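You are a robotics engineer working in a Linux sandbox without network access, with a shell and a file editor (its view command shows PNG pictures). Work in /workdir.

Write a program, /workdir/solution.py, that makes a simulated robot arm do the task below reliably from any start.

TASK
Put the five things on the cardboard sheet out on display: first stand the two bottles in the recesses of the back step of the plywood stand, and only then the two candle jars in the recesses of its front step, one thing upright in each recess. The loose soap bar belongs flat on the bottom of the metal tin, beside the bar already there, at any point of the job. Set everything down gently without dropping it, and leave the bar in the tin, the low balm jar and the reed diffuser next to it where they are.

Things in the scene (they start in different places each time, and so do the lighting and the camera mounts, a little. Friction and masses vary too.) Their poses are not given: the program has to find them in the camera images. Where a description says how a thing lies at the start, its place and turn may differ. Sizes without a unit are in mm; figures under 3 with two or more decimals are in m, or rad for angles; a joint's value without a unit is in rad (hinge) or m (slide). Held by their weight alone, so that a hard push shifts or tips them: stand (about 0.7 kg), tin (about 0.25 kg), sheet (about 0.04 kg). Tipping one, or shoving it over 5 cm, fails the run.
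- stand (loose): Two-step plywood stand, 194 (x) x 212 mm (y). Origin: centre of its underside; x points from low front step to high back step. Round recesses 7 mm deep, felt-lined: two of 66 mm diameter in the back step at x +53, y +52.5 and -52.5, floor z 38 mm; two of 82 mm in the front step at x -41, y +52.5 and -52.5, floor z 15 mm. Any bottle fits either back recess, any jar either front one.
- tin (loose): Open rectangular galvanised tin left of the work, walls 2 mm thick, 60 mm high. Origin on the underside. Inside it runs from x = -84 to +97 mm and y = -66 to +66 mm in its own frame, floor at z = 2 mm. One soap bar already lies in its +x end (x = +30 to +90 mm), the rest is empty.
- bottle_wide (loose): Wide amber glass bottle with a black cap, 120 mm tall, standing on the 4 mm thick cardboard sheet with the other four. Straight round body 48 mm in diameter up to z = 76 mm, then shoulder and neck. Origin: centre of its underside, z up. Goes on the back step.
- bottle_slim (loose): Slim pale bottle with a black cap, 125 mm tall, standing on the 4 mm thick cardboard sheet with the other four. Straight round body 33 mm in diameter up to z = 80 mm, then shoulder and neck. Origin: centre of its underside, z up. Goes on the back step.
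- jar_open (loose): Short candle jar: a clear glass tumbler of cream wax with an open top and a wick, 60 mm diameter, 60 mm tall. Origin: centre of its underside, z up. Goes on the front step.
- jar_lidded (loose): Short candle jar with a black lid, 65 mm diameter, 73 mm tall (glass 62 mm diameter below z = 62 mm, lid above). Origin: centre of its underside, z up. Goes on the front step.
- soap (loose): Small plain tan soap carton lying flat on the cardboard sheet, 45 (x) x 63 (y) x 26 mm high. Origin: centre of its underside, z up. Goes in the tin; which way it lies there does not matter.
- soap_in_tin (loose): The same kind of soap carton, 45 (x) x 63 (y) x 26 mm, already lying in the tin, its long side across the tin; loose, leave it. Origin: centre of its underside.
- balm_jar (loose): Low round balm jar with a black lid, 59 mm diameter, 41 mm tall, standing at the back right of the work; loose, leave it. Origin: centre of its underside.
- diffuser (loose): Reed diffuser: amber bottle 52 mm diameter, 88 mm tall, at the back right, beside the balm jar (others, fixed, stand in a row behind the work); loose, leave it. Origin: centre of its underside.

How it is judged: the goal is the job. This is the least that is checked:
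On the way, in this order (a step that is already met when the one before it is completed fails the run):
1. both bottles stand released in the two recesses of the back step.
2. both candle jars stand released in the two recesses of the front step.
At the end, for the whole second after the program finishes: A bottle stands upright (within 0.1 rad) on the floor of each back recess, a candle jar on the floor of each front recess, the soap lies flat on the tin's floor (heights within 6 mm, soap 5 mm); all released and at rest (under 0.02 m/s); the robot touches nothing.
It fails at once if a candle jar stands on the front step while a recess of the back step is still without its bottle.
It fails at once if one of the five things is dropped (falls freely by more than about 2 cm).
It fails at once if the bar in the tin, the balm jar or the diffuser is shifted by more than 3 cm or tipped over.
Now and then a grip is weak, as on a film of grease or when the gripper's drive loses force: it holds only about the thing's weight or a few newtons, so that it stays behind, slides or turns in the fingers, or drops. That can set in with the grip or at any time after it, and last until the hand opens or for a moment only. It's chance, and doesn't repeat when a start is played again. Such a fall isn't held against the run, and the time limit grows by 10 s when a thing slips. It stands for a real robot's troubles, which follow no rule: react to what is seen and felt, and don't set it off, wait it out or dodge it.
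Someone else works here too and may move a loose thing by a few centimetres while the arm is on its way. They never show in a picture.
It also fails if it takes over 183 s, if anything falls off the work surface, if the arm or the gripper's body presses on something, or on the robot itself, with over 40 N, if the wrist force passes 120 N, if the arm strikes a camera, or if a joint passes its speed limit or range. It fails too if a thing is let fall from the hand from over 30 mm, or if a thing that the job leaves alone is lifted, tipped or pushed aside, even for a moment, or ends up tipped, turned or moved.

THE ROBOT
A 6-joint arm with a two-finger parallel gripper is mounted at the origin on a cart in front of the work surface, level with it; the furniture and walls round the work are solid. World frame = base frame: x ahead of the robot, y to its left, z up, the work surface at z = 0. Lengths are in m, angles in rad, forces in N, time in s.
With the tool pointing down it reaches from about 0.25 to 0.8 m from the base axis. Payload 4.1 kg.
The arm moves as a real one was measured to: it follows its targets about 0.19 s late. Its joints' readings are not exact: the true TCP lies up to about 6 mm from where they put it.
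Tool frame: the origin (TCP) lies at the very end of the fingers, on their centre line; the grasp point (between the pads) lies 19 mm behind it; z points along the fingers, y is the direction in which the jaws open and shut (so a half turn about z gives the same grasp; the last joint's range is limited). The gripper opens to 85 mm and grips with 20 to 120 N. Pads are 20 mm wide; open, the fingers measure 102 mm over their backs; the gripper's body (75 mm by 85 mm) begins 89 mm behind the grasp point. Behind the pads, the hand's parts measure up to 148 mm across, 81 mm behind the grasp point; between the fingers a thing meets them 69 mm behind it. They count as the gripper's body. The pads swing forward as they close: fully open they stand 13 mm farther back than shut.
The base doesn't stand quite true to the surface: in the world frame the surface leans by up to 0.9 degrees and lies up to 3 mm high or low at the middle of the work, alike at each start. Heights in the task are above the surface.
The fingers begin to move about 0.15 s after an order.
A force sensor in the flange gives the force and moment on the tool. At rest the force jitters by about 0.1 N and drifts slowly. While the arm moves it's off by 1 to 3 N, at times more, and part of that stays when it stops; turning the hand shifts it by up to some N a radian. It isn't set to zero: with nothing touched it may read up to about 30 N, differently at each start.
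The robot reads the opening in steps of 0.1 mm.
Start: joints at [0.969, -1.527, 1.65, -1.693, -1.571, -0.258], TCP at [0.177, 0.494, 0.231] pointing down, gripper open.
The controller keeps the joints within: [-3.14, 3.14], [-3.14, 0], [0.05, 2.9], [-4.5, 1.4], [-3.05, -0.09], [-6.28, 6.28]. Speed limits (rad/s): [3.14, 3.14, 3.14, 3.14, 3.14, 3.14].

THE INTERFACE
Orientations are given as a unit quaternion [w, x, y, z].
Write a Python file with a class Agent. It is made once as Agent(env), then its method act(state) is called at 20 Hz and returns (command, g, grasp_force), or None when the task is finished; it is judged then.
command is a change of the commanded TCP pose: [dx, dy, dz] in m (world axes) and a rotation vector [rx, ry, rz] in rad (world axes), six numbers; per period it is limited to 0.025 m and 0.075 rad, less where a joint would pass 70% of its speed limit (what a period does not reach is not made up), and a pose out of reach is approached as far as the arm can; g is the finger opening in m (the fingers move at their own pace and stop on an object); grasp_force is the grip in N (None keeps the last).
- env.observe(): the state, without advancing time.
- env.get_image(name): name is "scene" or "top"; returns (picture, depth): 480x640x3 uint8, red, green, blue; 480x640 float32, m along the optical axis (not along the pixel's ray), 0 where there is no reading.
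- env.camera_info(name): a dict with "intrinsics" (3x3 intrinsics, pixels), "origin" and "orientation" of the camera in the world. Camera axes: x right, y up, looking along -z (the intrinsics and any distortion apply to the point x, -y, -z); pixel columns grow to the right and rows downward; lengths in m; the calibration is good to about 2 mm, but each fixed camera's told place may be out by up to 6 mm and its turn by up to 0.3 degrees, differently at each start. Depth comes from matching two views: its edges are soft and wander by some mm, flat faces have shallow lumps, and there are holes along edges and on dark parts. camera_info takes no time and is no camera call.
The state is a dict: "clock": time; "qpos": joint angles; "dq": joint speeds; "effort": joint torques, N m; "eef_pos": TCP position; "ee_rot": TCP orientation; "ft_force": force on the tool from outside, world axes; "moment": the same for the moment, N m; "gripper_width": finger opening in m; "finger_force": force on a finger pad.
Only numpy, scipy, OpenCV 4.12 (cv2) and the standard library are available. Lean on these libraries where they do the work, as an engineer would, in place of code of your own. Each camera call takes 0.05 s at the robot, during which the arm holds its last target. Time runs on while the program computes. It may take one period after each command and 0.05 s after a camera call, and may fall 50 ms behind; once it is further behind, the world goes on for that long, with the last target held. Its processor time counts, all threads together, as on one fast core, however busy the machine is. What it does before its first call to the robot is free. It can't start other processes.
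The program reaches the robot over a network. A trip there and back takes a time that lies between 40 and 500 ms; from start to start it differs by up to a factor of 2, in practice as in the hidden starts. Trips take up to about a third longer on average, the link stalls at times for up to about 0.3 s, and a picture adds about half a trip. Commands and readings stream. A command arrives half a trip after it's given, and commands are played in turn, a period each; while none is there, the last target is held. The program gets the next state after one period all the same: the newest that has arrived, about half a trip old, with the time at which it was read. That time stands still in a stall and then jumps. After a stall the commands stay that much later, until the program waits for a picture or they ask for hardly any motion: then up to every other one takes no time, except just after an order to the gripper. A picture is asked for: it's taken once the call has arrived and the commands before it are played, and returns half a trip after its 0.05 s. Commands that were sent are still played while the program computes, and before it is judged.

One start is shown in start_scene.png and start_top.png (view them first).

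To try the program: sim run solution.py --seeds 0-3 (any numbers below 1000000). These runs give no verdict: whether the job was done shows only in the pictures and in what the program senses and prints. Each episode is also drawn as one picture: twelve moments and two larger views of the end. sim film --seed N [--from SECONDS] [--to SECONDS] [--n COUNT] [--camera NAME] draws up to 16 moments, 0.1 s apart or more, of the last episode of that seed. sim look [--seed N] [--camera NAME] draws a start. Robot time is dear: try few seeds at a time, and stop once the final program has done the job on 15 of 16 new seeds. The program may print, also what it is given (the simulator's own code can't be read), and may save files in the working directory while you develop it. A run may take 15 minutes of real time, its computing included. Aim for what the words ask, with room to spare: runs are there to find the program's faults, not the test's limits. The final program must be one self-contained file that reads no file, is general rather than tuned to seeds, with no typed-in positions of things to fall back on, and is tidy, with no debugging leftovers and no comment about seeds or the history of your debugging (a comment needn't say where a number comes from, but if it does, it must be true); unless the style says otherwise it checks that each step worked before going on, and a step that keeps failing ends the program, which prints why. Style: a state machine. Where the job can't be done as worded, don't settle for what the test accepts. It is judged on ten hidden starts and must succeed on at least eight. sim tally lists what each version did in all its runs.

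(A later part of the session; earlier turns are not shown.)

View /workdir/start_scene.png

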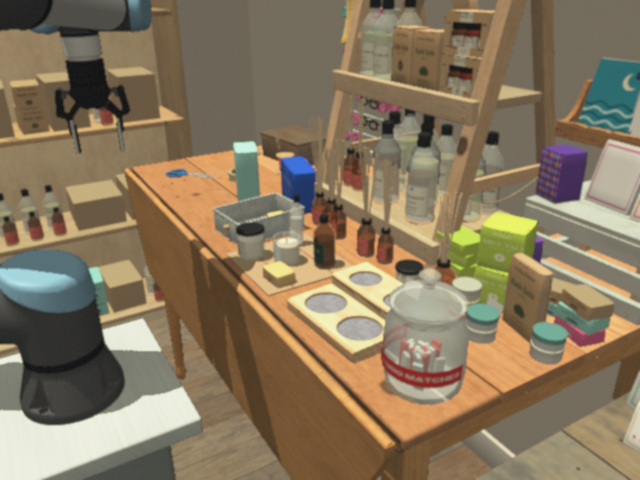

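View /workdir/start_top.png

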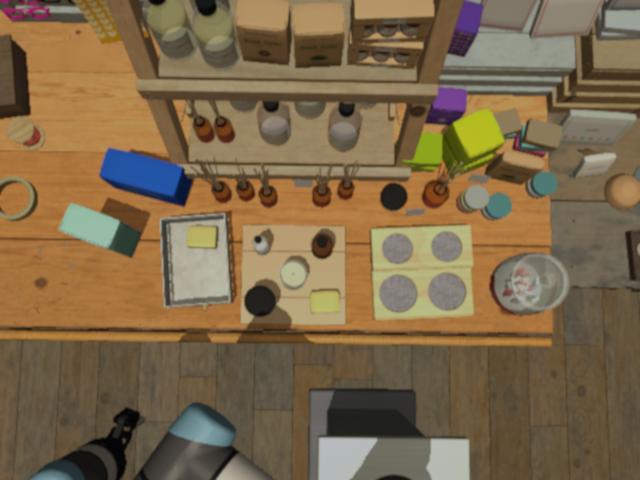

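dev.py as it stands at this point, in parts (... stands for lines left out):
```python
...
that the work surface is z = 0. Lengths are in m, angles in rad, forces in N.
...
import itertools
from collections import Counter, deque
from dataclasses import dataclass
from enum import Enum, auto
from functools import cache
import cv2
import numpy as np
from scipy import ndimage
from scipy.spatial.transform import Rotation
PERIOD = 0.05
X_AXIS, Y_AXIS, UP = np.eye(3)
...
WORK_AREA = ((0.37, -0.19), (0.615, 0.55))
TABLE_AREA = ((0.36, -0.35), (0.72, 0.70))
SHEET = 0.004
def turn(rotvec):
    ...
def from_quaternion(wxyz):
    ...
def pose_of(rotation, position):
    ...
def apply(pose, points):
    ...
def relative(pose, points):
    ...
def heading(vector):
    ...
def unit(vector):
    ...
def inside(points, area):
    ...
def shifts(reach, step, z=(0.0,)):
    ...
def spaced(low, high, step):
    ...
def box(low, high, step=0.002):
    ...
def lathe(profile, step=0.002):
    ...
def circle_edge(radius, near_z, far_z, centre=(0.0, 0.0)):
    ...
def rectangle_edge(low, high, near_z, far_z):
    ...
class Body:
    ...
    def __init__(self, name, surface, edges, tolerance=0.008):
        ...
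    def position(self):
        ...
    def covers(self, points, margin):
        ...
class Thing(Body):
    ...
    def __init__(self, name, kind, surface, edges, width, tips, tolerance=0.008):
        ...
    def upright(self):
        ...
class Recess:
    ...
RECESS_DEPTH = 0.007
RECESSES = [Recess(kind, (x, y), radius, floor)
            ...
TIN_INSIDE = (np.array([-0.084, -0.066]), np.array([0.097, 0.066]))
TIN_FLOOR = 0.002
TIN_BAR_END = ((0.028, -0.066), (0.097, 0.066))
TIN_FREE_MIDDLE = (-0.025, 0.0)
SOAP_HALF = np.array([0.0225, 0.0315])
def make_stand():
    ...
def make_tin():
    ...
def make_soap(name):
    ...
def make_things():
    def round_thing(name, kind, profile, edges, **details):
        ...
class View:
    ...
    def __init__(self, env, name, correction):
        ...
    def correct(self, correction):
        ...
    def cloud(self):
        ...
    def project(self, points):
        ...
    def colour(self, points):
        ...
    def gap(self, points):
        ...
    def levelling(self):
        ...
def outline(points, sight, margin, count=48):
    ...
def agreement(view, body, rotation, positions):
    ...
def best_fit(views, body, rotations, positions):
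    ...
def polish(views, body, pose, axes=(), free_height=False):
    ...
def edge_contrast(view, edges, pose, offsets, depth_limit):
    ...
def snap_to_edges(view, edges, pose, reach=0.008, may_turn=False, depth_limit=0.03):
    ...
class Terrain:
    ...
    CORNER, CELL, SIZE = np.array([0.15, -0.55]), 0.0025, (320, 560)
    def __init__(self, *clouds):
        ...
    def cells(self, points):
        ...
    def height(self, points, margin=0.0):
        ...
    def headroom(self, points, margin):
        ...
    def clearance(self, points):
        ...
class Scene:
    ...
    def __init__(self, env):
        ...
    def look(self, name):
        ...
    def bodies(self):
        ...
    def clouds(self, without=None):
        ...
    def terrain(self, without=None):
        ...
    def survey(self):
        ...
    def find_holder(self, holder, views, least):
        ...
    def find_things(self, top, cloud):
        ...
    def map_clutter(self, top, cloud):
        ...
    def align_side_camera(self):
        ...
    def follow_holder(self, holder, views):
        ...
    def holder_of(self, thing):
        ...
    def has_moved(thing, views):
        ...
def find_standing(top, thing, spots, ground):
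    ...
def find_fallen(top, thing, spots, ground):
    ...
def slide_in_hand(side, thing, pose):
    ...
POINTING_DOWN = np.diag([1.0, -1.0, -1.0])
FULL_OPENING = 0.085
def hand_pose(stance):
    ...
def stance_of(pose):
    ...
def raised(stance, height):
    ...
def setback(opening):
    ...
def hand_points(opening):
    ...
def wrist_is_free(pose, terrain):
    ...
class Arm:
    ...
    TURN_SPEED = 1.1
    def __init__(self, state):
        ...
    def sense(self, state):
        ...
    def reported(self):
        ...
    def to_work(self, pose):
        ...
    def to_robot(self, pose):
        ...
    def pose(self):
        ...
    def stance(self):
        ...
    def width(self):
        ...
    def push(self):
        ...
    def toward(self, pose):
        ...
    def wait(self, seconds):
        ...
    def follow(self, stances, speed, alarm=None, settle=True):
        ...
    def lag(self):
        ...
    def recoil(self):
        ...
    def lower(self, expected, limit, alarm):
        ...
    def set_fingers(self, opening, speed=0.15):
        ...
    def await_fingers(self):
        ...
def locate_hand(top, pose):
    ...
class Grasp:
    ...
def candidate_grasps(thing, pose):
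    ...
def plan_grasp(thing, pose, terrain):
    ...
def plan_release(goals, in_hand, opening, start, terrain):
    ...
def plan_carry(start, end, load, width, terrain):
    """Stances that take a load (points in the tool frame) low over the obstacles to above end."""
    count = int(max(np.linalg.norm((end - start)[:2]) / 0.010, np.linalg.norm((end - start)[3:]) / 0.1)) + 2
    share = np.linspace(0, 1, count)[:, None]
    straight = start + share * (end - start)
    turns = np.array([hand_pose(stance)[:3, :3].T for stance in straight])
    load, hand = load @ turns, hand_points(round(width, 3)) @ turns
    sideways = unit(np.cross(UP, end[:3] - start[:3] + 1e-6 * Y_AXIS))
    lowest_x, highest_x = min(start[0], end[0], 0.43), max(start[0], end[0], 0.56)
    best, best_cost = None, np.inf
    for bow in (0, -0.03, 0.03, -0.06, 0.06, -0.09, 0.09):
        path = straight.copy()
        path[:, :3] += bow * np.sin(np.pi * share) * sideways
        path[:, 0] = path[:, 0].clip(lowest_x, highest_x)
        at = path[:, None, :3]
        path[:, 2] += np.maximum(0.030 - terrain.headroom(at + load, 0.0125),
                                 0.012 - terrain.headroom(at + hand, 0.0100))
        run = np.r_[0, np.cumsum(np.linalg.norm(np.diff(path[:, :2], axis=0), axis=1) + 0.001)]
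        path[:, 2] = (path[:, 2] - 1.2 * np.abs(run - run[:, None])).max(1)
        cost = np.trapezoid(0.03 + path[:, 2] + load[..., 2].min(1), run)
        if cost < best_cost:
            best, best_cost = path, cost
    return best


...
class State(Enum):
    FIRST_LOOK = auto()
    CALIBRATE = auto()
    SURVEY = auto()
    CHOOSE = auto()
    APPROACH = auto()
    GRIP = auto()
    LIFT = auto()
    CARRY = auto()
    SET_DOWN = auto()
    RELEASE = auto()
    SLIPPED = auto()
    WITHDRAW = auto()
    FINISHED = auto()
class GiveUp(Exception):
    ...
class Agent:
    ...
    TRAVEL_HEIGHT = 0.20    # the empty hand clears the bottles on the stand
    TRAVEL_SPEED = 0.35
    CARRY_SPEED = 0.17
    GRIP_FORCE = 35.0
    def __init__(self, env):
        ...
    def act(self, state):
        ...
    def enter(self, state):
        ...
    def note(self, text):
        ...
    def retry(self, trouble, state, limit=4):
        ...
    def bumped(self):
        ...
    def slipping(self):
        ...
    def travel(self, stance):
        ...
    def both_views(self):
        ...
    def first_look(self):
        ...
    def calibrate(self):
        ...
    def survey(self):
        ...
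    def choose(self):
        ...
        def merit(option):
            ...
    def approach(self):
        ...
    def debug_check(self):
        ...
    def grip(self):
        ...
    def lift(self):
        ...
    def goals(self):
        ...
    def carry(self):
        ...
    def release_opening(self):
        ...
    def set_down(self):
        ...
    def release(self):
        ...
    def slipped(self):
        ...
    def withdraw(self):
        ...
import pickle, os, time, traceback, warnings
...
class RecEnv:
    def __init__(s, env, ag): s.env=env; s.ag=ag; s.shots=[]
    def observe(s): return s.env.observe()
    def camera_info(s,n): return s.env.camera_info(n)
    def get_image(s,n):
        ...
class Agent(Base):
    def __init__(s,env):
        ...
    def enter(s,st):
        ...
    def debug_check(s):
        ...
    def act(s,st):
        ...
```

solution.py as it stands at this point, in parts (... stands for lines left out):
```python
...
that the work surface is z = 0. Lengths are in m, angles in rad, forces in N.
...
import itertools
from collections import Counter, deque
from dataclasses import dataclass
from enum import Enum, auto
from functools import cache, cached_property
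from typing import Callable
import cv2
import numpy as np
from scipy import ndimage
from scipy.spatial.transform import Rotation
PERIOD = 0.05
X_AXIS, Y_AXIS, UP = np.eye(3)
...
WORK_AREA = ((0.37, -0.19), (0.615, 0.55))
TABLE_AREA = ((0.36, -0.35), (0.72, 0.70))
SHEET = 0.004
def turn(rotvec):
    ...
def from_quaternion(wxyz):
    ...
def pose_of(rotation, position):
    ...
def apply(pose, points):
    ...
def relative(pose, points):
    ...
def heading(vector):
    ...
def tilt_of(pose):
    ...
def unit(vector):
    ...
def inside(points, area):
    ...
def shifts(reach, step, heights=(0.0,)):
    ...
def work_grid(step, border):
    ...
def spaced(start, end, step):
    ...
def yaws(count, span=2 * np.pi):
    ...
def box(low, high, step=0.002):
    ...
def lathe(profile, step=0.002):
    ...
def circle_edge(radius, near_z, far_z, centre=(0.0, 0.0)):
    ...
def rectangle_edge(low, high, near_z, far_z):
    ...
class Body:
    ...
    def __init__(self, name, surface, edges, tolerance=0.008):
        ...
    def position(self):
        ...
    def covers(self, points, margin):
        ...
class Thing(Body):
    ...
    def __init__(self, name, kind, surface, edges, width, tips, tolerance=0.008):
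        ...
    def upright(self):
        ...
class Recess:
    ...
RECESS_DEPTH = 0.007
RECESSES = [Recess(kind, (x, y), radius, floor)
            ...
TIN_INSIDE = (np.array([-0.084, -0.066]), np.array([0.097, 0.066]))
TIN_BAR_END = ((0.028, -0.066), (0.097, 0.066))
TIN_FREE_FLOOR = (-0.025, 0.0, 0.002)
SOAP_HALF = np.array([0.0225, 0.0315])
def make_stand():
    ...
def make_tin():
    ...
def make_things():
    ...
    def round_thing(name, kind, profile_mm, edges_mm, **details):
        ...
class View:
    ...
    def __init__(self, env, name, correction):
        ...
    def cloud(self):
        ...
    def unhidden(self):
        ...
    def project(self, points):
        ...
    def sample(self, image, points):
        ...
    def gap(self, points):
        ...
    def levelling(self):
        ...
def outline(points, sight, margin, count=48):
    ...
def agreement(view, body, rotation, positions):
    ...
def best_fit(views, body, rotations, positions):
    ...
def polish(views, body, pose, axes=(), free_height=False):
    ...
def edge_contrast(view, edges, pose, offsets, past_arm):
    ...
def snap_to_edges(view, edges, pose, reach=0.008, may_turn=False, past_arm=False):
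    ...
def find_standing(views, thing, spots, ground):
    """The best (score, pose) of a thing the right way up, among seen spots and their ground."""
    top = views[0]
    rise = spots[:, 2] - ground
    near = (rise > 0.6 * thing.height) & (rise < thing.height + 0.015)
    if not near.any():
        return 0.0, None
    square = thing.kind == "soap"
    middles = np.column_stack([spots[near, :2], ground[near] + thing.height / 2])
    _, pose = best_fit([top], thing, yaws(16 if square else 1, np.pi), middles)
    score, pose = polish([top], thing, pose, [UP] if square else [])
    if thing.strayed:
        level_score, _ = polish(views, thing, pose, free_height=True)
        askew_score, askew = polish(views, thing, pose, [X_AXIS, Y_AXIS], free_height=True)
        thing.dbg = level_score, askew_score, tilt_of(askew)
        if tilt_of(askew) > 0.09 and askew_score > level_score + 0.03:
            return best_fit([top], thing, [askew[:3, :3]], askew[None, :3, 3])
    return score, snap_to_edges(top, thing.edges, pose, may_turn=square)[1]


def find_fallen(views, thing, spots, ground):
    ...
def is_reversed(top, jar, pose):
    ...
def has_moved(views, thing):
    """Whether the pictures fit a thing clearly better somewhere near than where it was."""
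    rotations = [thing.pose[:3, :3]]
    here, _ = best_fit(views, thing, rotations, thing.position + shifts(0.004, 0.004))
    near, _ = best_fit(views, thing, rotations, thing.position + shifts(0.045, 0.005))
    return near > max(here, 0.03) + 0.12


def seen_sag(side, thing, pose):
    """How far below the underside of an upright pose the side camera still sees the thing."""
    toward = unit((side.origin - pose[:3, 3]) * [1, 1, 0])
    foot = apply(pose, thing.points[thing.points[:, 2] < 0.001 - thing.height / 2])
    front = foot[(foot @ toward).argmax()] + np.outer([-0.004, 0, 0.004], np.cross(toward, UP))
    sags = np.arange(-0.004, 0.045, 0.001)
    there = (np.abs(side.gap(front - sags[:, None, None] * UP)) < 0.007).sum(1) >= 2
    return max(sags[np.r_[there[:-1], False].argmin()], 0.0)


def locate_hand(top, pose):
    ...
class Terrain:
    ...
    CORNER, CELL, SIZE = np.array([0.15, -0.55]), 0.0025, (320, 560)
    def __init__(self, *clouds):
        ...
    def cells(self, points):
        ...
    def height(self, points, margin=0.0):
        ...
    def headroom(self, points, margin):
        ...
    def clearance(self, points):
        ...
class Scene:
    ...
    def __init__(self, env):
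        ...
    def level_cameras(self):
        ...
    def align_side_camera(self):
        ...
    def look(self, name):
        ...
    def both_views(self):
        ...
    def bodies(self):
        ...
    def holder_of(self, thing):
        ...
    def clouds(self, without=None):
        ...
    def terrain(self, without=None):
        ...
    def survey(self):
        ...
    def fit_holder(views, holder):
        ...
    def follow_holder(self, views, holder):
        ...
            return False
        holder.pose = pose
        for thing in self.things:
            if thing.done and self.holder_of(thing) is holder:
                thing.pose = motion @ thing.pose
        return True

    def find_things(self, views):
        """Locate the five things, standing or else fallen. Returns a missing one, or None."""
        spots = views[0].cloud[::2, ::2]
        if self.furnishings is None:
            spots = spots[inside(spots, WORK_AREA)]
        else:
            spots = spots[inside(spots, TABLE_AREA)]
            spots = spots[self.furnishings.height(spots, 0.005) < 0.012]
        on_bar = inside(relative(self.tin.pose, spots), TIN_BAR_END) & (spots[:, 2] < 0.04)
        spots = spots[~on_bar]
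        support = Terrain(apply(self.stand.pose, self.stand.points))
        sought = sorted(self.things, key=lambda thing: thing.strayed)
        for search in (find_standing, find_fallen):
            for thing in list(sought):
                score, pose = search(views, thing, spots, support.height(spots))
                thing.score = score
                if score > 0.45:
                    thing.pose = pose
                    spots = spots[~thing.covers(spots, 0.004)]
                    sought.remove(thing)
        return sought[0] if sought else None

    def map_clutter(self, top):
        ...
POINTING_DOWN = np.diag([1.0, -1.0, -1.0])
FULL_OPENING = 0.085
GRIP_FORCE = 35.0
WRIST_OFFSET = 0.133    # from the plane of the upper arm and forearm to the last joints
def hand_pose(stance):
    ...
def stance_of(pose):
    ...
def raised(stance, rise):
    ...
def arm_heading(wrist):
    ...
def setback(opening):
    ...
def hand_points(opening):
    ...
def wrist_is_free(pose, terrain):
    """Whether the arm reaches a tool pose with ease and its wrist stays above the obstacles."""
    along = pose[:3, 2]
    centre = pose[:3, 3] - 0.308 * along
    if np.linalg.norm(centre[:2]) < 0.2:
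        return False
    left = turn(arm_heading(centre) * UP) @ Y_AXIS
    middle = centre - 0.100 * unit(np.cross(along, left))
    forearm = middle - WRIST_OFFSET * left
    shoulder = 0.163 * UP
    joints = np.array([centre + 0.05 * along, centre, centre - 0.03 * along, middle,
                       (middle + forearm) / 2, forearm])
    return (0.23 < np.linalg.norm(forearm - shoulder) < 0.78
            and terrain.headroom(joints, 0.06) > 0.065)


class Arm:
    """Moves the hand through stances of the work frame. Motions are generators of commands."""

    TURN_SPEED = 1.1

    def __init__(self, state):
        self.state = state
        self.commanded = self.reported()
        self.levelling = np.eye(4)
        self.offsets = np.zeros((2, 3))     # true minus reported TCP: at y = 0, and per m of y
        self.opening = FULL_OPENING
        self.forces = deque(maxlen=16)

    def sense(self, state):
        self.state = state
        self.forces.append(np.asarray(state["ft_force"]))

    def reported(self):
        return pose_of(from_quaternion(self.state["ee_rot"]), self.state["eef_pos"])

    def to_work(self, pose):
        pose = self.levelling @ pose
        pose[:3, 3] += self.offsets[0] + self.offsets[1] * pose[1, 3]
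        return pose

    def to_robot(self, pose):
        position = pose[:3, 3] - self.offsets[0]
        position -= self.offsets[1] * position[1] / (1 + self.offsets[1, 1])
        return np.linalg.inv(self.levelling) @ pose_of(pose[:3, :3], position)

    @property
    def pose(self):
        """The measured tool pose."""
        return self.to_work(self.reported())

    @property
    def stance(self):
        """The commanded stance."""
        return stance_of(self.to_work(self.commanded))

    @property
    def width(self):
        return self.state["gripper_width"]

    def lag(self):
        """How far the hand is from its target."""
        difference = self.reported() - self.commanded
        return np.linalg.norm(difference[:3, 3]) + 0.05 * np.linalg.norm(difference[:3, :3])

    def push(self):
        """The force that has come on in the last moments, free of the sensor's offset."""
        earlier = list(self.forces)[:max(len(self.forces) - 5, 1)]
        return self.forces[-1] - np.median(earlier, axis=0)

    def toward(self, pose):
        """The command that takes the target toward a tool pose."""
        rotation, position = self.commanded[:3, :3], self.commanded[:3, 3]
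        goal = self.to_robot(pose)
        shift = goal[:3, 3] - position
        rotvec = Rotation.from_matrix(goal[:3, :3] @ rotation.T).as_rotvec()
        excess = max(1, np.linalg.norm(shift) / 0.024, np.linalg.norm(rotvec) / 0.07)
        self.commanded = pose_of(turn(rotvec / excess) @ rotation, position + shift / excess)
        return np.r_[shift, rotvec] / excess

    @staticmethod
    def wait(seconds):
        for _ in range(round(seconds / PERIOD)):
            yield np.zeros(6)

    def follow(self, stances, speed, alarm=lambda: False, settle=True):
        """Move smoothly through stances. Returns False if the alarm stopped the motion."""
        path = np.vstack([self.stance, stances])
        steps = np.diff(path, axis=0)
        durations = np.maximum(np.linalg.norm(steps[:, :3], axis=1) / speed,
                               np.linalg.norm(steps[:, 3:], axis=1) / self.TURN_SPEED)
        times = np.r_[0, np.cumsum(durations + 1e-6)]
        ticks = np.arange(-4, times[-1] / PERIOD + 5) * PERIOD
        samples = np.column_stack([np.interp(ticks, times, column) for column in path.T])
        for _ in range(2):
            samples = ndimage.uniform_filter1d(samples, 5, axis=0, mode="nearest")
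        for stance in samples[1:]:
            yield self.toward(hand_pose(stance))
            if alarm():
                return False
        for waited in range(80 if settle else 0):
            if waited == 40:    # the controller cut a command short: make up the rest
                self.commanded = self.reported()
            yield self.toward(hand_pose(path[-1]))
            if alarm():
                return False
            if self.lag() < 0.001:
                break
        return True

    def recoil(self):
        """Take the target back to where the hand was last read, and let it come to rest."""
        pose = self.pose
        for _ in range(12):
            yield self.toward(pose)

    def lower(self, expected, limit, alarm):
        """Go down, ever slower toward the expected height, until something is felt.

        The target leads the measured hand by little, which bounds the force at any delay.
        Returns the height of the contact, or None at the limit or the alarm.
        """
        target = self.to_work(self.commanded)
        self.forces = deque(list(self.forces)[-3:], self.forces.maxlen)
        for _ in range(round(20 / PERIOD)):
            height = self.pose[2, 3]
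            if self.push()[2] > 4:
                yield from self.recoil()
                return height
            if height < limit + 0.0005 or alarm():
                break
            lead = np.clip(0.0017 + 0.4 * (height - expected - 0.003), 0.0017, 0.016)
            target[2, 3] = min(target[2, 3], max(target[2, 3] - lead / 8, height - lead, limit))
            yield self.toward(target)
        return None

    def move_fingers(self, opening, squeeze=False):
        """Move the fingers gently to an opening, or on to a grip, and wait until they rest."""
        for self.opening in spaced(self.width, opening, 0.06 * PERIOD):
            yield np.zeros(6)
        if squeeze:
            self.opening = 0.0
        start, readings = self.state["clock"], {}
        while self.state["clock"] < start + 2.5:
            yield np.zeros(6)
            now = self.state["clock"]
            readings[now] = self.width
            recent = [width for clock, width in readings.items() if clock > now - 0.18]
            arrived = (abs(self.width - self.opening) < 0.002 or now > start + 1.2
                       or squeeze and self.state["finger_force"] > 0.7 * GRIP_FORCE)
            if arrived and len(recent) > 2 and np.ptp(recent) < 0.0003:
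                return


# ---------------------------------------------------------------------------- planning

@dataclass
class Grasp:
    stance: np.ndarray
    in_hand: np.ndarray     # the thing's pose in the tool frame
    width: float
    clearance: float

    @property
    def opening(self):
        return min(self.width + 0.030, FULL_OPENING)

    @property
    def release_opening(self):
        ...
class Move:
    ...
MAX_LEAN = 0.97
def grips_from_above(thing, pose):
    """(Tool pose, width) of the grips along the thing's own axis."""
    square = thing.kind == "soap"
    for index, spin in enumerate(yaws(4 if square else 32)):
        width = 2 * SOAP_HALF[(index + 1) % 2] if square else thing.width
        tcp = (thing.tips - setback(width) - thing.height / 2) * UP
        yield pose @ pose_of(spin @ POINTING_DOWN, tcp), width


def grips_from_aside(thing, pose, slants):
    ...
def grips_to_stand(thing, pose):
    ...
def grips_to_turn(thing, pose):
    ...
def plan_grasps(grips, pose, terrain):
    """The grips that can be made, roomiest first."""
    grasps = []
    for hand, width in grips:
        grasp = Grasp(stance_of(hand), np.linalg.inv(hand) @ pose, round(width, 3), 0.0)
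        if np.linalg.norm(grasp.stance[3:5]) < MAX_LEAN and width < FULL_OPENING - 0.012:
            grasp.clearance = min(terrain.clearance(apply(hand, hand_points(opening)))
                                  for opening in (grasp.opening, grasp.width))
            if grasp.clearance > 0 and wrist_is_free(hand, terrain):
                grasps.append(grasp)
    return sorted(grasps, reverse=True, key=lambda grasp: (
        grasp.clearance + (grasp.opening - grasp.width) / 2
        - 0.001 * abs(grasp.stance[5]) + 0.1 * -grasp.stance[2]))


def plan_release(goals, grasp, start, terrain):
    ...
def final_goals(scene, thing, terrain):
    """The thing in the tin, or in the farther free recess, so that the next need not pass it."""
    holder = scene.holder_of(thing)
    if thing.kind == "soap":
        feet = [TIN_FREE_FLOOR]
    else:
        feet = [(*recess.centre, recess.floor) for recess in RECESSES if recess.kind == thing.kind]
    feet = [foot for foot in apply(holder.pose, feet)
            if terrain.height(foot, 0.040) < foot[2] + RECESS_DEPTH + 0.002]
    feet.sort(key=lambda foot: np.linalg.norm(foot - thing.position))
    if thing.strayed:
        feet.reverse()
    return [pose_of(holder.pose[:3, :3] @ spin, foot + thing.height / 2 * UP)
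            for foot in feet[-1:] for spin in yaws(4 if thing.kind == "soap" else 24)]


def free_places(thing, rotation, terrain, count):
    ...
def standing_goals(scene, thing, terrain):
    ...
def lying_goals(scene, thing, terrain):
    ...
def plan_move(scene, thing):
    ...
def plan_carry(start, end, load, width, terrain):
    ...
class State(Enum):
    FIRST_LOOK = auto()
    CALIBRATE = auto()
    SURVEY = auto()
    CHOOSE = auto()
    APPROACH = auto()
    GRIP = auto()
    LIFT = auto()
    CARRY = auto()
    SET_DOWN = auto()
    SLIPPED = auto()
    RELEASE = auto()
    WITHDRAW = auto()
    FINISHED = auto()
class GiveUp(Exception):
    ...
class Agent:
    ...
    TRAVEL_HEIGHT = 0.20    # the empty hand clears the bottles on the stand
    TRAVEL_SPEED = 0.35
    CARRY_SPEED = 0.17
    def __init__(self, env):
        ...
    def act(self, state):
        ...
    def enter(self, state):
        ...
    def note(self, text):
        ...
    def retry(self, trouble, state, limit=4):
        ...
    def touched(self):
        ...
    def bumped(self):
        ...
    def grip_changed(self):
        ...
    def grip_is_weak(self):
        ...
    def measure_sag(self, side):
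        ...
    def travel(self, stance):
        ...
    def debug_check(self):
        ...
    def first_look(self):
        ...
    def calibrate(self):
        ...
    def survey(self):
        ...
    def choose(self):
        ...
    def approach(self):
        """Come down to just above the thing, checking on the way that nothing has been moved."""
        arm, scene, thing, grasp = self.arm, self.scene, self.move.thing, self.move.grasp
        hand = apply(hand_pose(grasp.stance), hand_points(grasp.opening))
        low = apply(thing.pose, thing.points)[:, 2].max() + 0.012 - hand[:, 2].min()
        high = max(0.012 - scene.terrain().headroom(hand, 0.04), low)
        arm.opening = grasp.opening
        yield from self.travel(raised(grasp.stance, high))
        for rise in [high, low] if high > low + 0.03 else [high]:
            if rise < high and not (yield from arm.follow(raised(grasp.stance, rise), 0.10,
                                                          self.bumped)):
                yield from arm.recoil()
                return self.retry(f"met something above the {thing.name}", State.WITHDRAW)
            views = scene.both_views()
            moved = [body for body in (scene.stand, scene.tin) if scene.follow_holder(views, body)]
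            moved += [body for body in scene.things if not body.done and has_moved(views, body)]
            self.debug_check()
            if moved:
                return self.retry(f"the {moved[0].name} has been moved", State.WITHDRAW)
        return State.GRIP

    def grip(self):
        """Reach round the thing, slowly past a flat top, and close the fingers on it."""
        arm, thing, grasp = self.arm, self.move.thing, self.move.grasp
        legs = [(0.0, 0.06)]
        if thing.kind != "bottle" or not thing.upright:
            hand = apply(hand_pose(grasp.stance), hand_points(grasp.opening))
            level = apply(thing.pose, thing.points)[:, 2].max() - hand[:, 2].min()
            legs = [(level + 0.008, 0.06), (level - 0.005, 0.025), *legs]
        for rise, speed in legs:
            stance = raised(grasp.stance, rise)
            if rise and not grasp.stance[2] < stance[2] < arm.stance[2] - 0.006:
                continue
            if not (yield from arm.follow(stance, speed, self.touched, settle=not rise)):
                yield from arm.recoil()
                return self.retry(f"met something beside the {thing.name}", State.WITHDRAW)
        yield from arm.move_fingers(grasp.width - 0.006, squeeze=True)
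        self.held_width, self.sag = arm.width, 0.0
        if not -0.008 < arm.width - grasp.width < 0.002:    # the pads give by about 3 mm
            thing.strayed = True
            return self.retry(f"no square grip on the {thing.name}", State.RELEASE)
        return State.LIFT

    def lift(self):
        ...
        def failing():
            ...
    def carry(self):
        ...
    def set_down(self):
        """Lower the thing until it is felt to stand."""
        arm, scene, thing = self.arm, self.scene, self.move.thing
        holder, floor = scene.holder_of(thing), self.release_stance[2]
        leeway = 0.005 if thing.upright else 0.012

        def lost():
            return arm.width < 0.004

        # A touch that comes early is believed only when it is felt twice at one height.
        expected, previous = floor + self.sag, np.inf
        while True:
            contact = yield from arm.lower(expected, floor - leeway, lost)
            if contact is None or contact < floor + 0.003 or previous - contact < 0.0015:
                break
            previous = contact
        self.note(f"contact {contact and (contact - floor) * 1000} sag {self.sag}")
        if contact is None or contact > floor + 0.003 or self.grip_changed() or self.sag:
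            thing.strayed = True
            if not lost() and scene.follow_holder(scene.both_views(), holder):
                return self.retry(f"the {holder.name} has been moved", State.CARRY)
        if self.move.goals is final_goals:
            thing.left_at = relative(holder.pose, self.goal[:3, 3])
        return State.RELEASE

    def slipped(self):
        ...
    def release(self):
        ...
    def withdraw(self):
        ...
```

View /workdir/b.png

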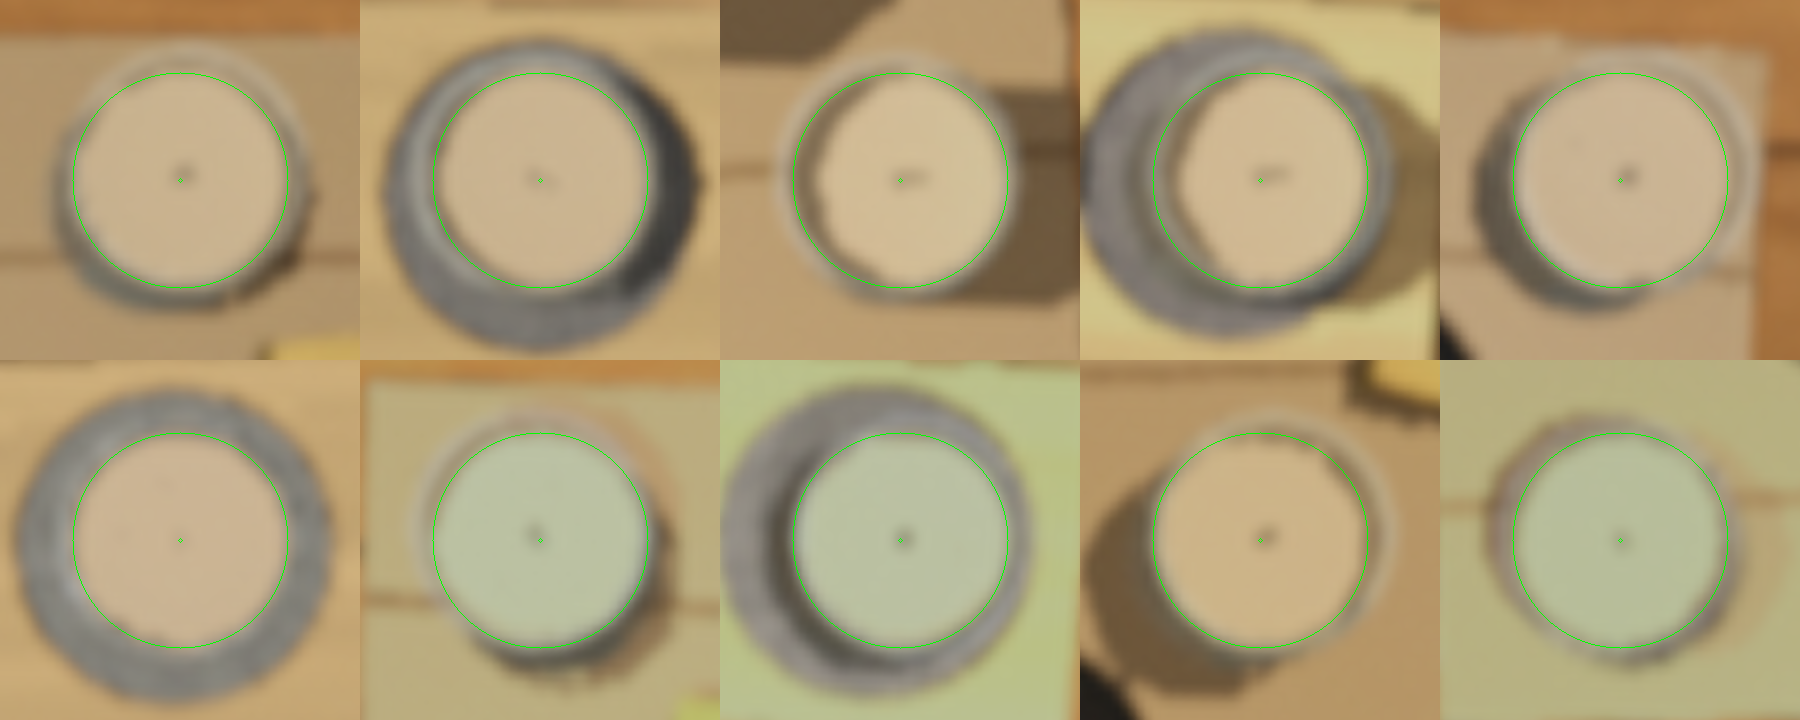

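```bash
cd /workdir; python3 - <<'E'
s=open('solution.py').read()
def rep(a,b,n=1):
    global s
    assert s.count(a)==n,(a,s.count(a))
    s=s.replace(a,b)
rep("if tilt_of(askew) > 0.09 and askew_score > level_score + 0.03:","if tilt_of(askew) > 0.11 and askew_score > level_score + 0.06:")
rep('''def seen_sag(''','''def is_hidden(views, thing):
    return best_fit(views, thing, [thing.pose[:3, :3]], thing.position + shifts(0.004, 0.004))[0] < 0.2


def seen_sag(''')
rep('''    width: float
    clearance: float
''','''    width: float
    clearance: float = 0.0

    def above(self, rise):
        """The stance at a height above the grip, on the line along which the hand comes in."""
        along_axis = self.in_hand[2, 2] < -0.99
        back = -hand_pose(self.stance)[:3, 2] if along_axis else UP
        return self.stance + np.r_[rise * back / back[2], 0, 0, 0]
''')
rep("round(width, 3), 0.0)","round(width, 3))")
rep('''    """(Tool pose, width) of the grips along the thing's own axis."""''','''    """(Tool pose, width) of the grips along the thing's own axis.

    A round thing that stands askew is gripped across its lean, so that the jaws align it.
    """''')
rep('''        yield pose @ pose_of(spin @ POINTING_DOWN, tcp), width
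''','''        hand = pose @ pose_of(spin @ POINTING_DOWN, tcp)
        if square or abs(hand[2, 1]) >= 0.75 * np.sin(tilt_of(pose)) - 0.001:
            yield hand, width
''')
rep('''    feet.sort(key=lambda foot: np.linalg.norm(foot - thing.position))
    if thing.strayed:
        feet.reverse()
''','''    distances = [np.linalg.norm((foot - thing.position)[:2]) for foot in feet]
    if len(feet) > 1:
        feet = [feet[np.argmin(distances) if min(distances) < 0.05 else np.argmax(distances)]]
''')
rep("for foot in feet[-1:] for spin","for foot in feet for spin")
rep('''    """The thing in the tin, or in the farther free recess, so that the next need not pass it."""''','''    """The thing in the tin or in a free recess.

    Unless it is at one already, it takes the farther recess, so that the next need not pass it.
    """''')
a=s.index("        yield from self.travel(raised(grasp.stance, high))");b=s.index("        return State.GRIP")
s=s[:a]+'''        yield from self.travel(grasp.above(high))
        views = scene.both_views()
        moved = scene.moved_bodies(views)
        self.debug_check()
        if not moved and is_hidden(views, thing):
            yield from self.travel(np.r_[max(thing.position[0] - 0.16, 0.29), thing.position[1], self.TRAVEL_HEIGHT, 0, 0, 0])
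            moved = scene.moved_bodies([scene.look("top")])
            self.debug_check()
            if not moved:
                yield from self.travel(grasp.above(high))
        if not moved and high > low + 0.03:
            if not (yield from arm.follow(grasp.above(low), 0.10, self.bumped)):
                yield from arm.recoil()
                return self.retry(f"met something above the {thing.name}", State.WITHDRAW)
            moved = scene.moved_bodies(scene.both_views())
            self.debug_check()
        if moved:
            return self.retry(f"the {moved[0].name} has been moved", State.WITHDRAW)
'''+s[b:]
rep('''    def find_things(self, views):''','''    def moved_bodies(self, views):
        """The bodies that are seen to be no longer where they were."""
        return ([holder for holder in (self.stand, self.tin) if self.follow_holder(views, holder)]
                + [thing for thing in self.things if not thing.done and has_moved(views, thing)])

    def find_things(self, views):''')
rep("            stance = raised(grasp.stance, rise)\n","            stance = grasp.above(rise)\n")
rep('''        if contact is None or contact > floor + 0.003 or self.grip_changed() or self.sag:
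            thing.strayed = True
            if not lost() and scene.follow_holder(scene.both_views(), holder):
                return self.retry(f"the {holder.name} has been moved", State.CARRY)
''','''        thing.strayed = contact is None or contact > floor + 0.004 or self.grip_changed()
        if thing.strayed and not lost() and scene.follow_holder(scene.both_views(), holder):
            return self.retry(f"the {holder.name} has been moved", State.CARRY)
''')
rep("        if self.move.goals is final_goals:\n            thing.left_at = relative(holder.pose, self.goal[:3, 3])\n","        if self.move.goals is final_goals:\n            thing.left_at = relative(holder.pose, self.goal[:3, 3])\n        else:\n            thing.strayed = True\n")
open('solution.py','w').write(s)
E
cat > drop.py <<'E'

# ---- development fault injection
Logged=Agent
class Agent(Logged):
    def __init__(s,env):
        super().__init__(env); s.n=0; s.k=0; s.todo=dict(DROPS)
    def act(s,st):
        r=super().act(st)
        if r is None: return r
        s.n=s.n+1 if s.state.name=='CARRY' else 0
        if s.n and s.n==s.todo.get(s.move.thing.name): del s.todo[s.move.thing.name]; s.k=5; print('       INJECT',s.move.thing.name,st['clock'])
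        if s.k: s.k-=1; return r[0],s.move.grasp.width+.010,r[2]
        return r
E
(cat solution.py hooks.py drop.py; echo "DROPS={'slim bottle':20,'wide bottle':18,'lidded jar':16}") > dev.py; sim run dev.py --seeds 5-7
```

```text
seed 5: ran (159.09 s, 7.33 s of it while the program computed)
  peaks (forces smoothed over 0.04 s; joint_speed as a share of its limit): {'wrist_N': 19.96, 'joint_speed': 0.45}
  printed:
           CARRY tin 0.22 0.35 0.33 4.4
      26.3 s  contact 0.7798113488696702 sag 0.0
      30.0 s  the soap is in place, 4.0 mm off centre
           INJECT wide bottle 38.6417
           WEAK 38.9583 CARRY 1.22924226365285 0.047766
      39.0 s  the wide bottle slipped or caught on the way
      40.0 s  the wide bottle slipped or caught on the way
           sag CARRY 0.044
      49.9 s  contact 57.01813845594206 sag 0.068
      54.4 s  the wide bottle is not in its place
           [('wide bottle', '0.99', array([ 546.8, -102.4,   98. ]), 'tilt 0.17 hd -0.59', array([61.2, 72.9, 16.7]))]
           plan final_goals [ 545.3 -101.4   87.4   92.8  139.3  393.9] 0.02
      68.5 s  contact -1.4691080337405764 sag 0.0
      72.2 s  the wide bottle is in place, 2.0 mm off centre
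           sag LIFT 0.005000000000000001
           INJECT slim bottle 80.6417
           WEAK 80.975 CARRY 2.4437265194605855 0.032946
      81.0 s  the slim bottle slipped or caught on the way
           [('slim bottle', '0.62', array([507.6,  79.7,  66.5]), 'tilt 0.00 hd 0.00', array([74.4, 75.4,  3.5]))]
           plan final_goals [507.6  79.7  59.    0.    0.  392.7] 0.02
           sag LIFT 0.006
           sag CARRY 0.008
      98.9 s  contact 4.563082549504008 sag 0.0
     103.1 s  the slim bottle is in place, 0.7 mm off centre
           INJECT lidded jar 111.9
           WEAK 112.1917 CARRY 27.667503256816417 0.061446
     112.2 s  the lidded jar slipped or caught on the way
     112.9 s  the lidded jar slipped or caught on the way
           [('lidded jar', '0.97', array([483. , 137.7,  32.3]), 'tilt 1.59 hd 1.61', array([1.5, 2.6, 7.4]))]
           plan final_goals [  483.5   126.8    17.6  -640.7   -26.2 -1529.9] 0.02
     135.2 s  contact 0.3150274734916164 sag 0.0
     140.0 s  the lidded jar is in place, 3.1 mm off centre
     153.7 s  contact 0.9813030769586297 sag 0.0
     157.1 s  the open jar is in place, 1.7 mm off centre
     157.6 s  all five things are in place
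    key 367406
seed 6: ran (158.55 s, 7.17 s of it while the program computed)
  peaks (forces smoothed over 0.04 s; joint_speed as a share of its limit): {'wrist_N': 95.69, 'joint_speed': 0.36}
  printed:
      23.4 s  contact 2.3093759591474012 sag 0.0
      27.0 s  the soap is in place, 3.5 mm off centre
           INJECT wide bottle 35.9417
      36.3 s  the wide bottle slipped or caught on the way
           [('wide bottle', '0.99', array([547. , -13.8,  99. ]), 'tilt 0.22 hd -1.43', array([59.7, 91.2, 21.9]))]
           plan final_goals [546.6 -11.5  88.5 216.7  30.5  -3.4] 0.02
      55.9 s  contact -0.012138353058785412 sag 0.0
      59.5 s  the wide bottle is in place, 3.3 mm off centre
           INJECT slim bottle 68.1083
           WEAK 68.4583 CARRY 0.0 0.033858
      68.5 s  the slim bottle slipped or caught on the way
      69.9 s  the slim bottle slipped or caught on the way
           CARRY stand 0.26 0.49 0.21 16.0
      72.6 s  the stand has been moved
      82.6 s  contact 56.88266173667045 sag 0.069
      87.1 s  the slim bottle is not in its place
           [('slim bottle', '0.81', array([ 548. , -109.6,  100.5]), 'tilt 0.00 hd 0.00', array([64.1, 64.6,  3.5]))]
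           plan final_goals [ 548.  -109.6   93.     0.     0.     0. ] 0.02
     100.6 s  contact 0.28243108784808957 sag 0.0
     104.7 s  the slim bottle is in place, 0.7 mm off centre
     121.2 s  contact -1.036524544974493 sag 0.0
     124.9 s  the open jar is in place, 1.2 mm off centre
           INJECT lidded jar 133.3333
     133.7 s  the lidded jar slipped or caught on the way
           [('lidded jar', '0.79', array([451.7, 100.7,  40.5]), 'tilt 0.00 hd 0.00', array([77.6, 80.1,  8.2]))]
           plan final_goals [451.7 100.7  40.7   0.    0.    0. ] 0.02
     152.9 s  contact 0.4991576214479834 sag 0.0
     156.5 s  the lidded jar is in place, 1.5 mm off centre
     157.1 s  all five things are in place
    key 375192
seed 7: ran (85.67 s, 5.28 s of it while the program computed)
  peaks (forces smoothed over 0.04 s; joint_speed as a share of its limit): {'wrist_N': 30.32, 'joint_speed': 0.32}
  printed:
           CARRY tin 0.24 0.42 0.37 5.5
      26.2 s  contact 1.534821125970115 sag 0.0
      29.8 s  the soap is in place, 4.0 mm off centre
           INJECT slim bottle 39.3583
      39.7 s  the slim bottle slipped or caught on the way
           [('slim bottle', '0.89', array([491.8,   7.3,  66.5]), 'tilt 0.00 hd 0.00', array([74.2, 74.2,  0. ]))]
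           INJECT wide bottle 55.3833
           WEAK 55.8 CARRY 0.9844115640771633 0.047766
      55.8 s  the wide bottle slipped or caught on the way
           [('wide bottle', '0.98', array([432.5, -27.7,  64. ]), 'tilt 0.00 hd 0.00', array([92.1, 92.1,  0. ])), ('slim bottle', '0.88', array([491.7,   6.8,  66.5]), 'tilt 0.00 hd 0.00', array([64.1, 65.1,  8.7]))]
           plan final_goals [432.5 -27.7  53.2   0.    0.    0. ] 0.02
           CARRY stand 0.21 0.12 0.12 5.3
      75.4 s  contact 0.6653329905231958 sag 0.0
      79.0 s  the wide bottle is in place, 0.2 mm off centre
           [('slim bottle', '0.79', array([492.1,   6.5,  66.5]), 'tilt 0.00 hd 0.00', array([80. , 81.7,  3.5]))]
      79.9 s  no room to move the slim bottle
           [('slim bottle', '0.83', array([492.2,   6.8,  66.5]), 'tilt 0.00 hd 0.00', array([79.1, 81.9,  4.4]))]
      81.4 s  no room to move the slim bottle
           [('slim bottle', '0.88', array([491.9,   6.7,  66.5]), 'tilt 0.00 hd 0.00', array([82.4, 82.6,  1.5]))]
      82.8 s  no room to move the slim bottle
           [('slim bottle', '0.90', array([491.7,   6.7,  66.5]), 'tilt 0.00 hd 0.00', array([83.1, 83.8,  3.5]))]
      84.2 s  no room to move the slim bottle
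      84.2 s  giving up: no room to move the slim bottle, 4 times
    key 391897
seed 5 drawn, picture: /workdir/pics/film_22_5.png
seed 6 drawn, picture: /workdir/pics/film_22_6.png
seed 7 drawn, picture: /workdir/pics/film_22_7.png
3 run
```

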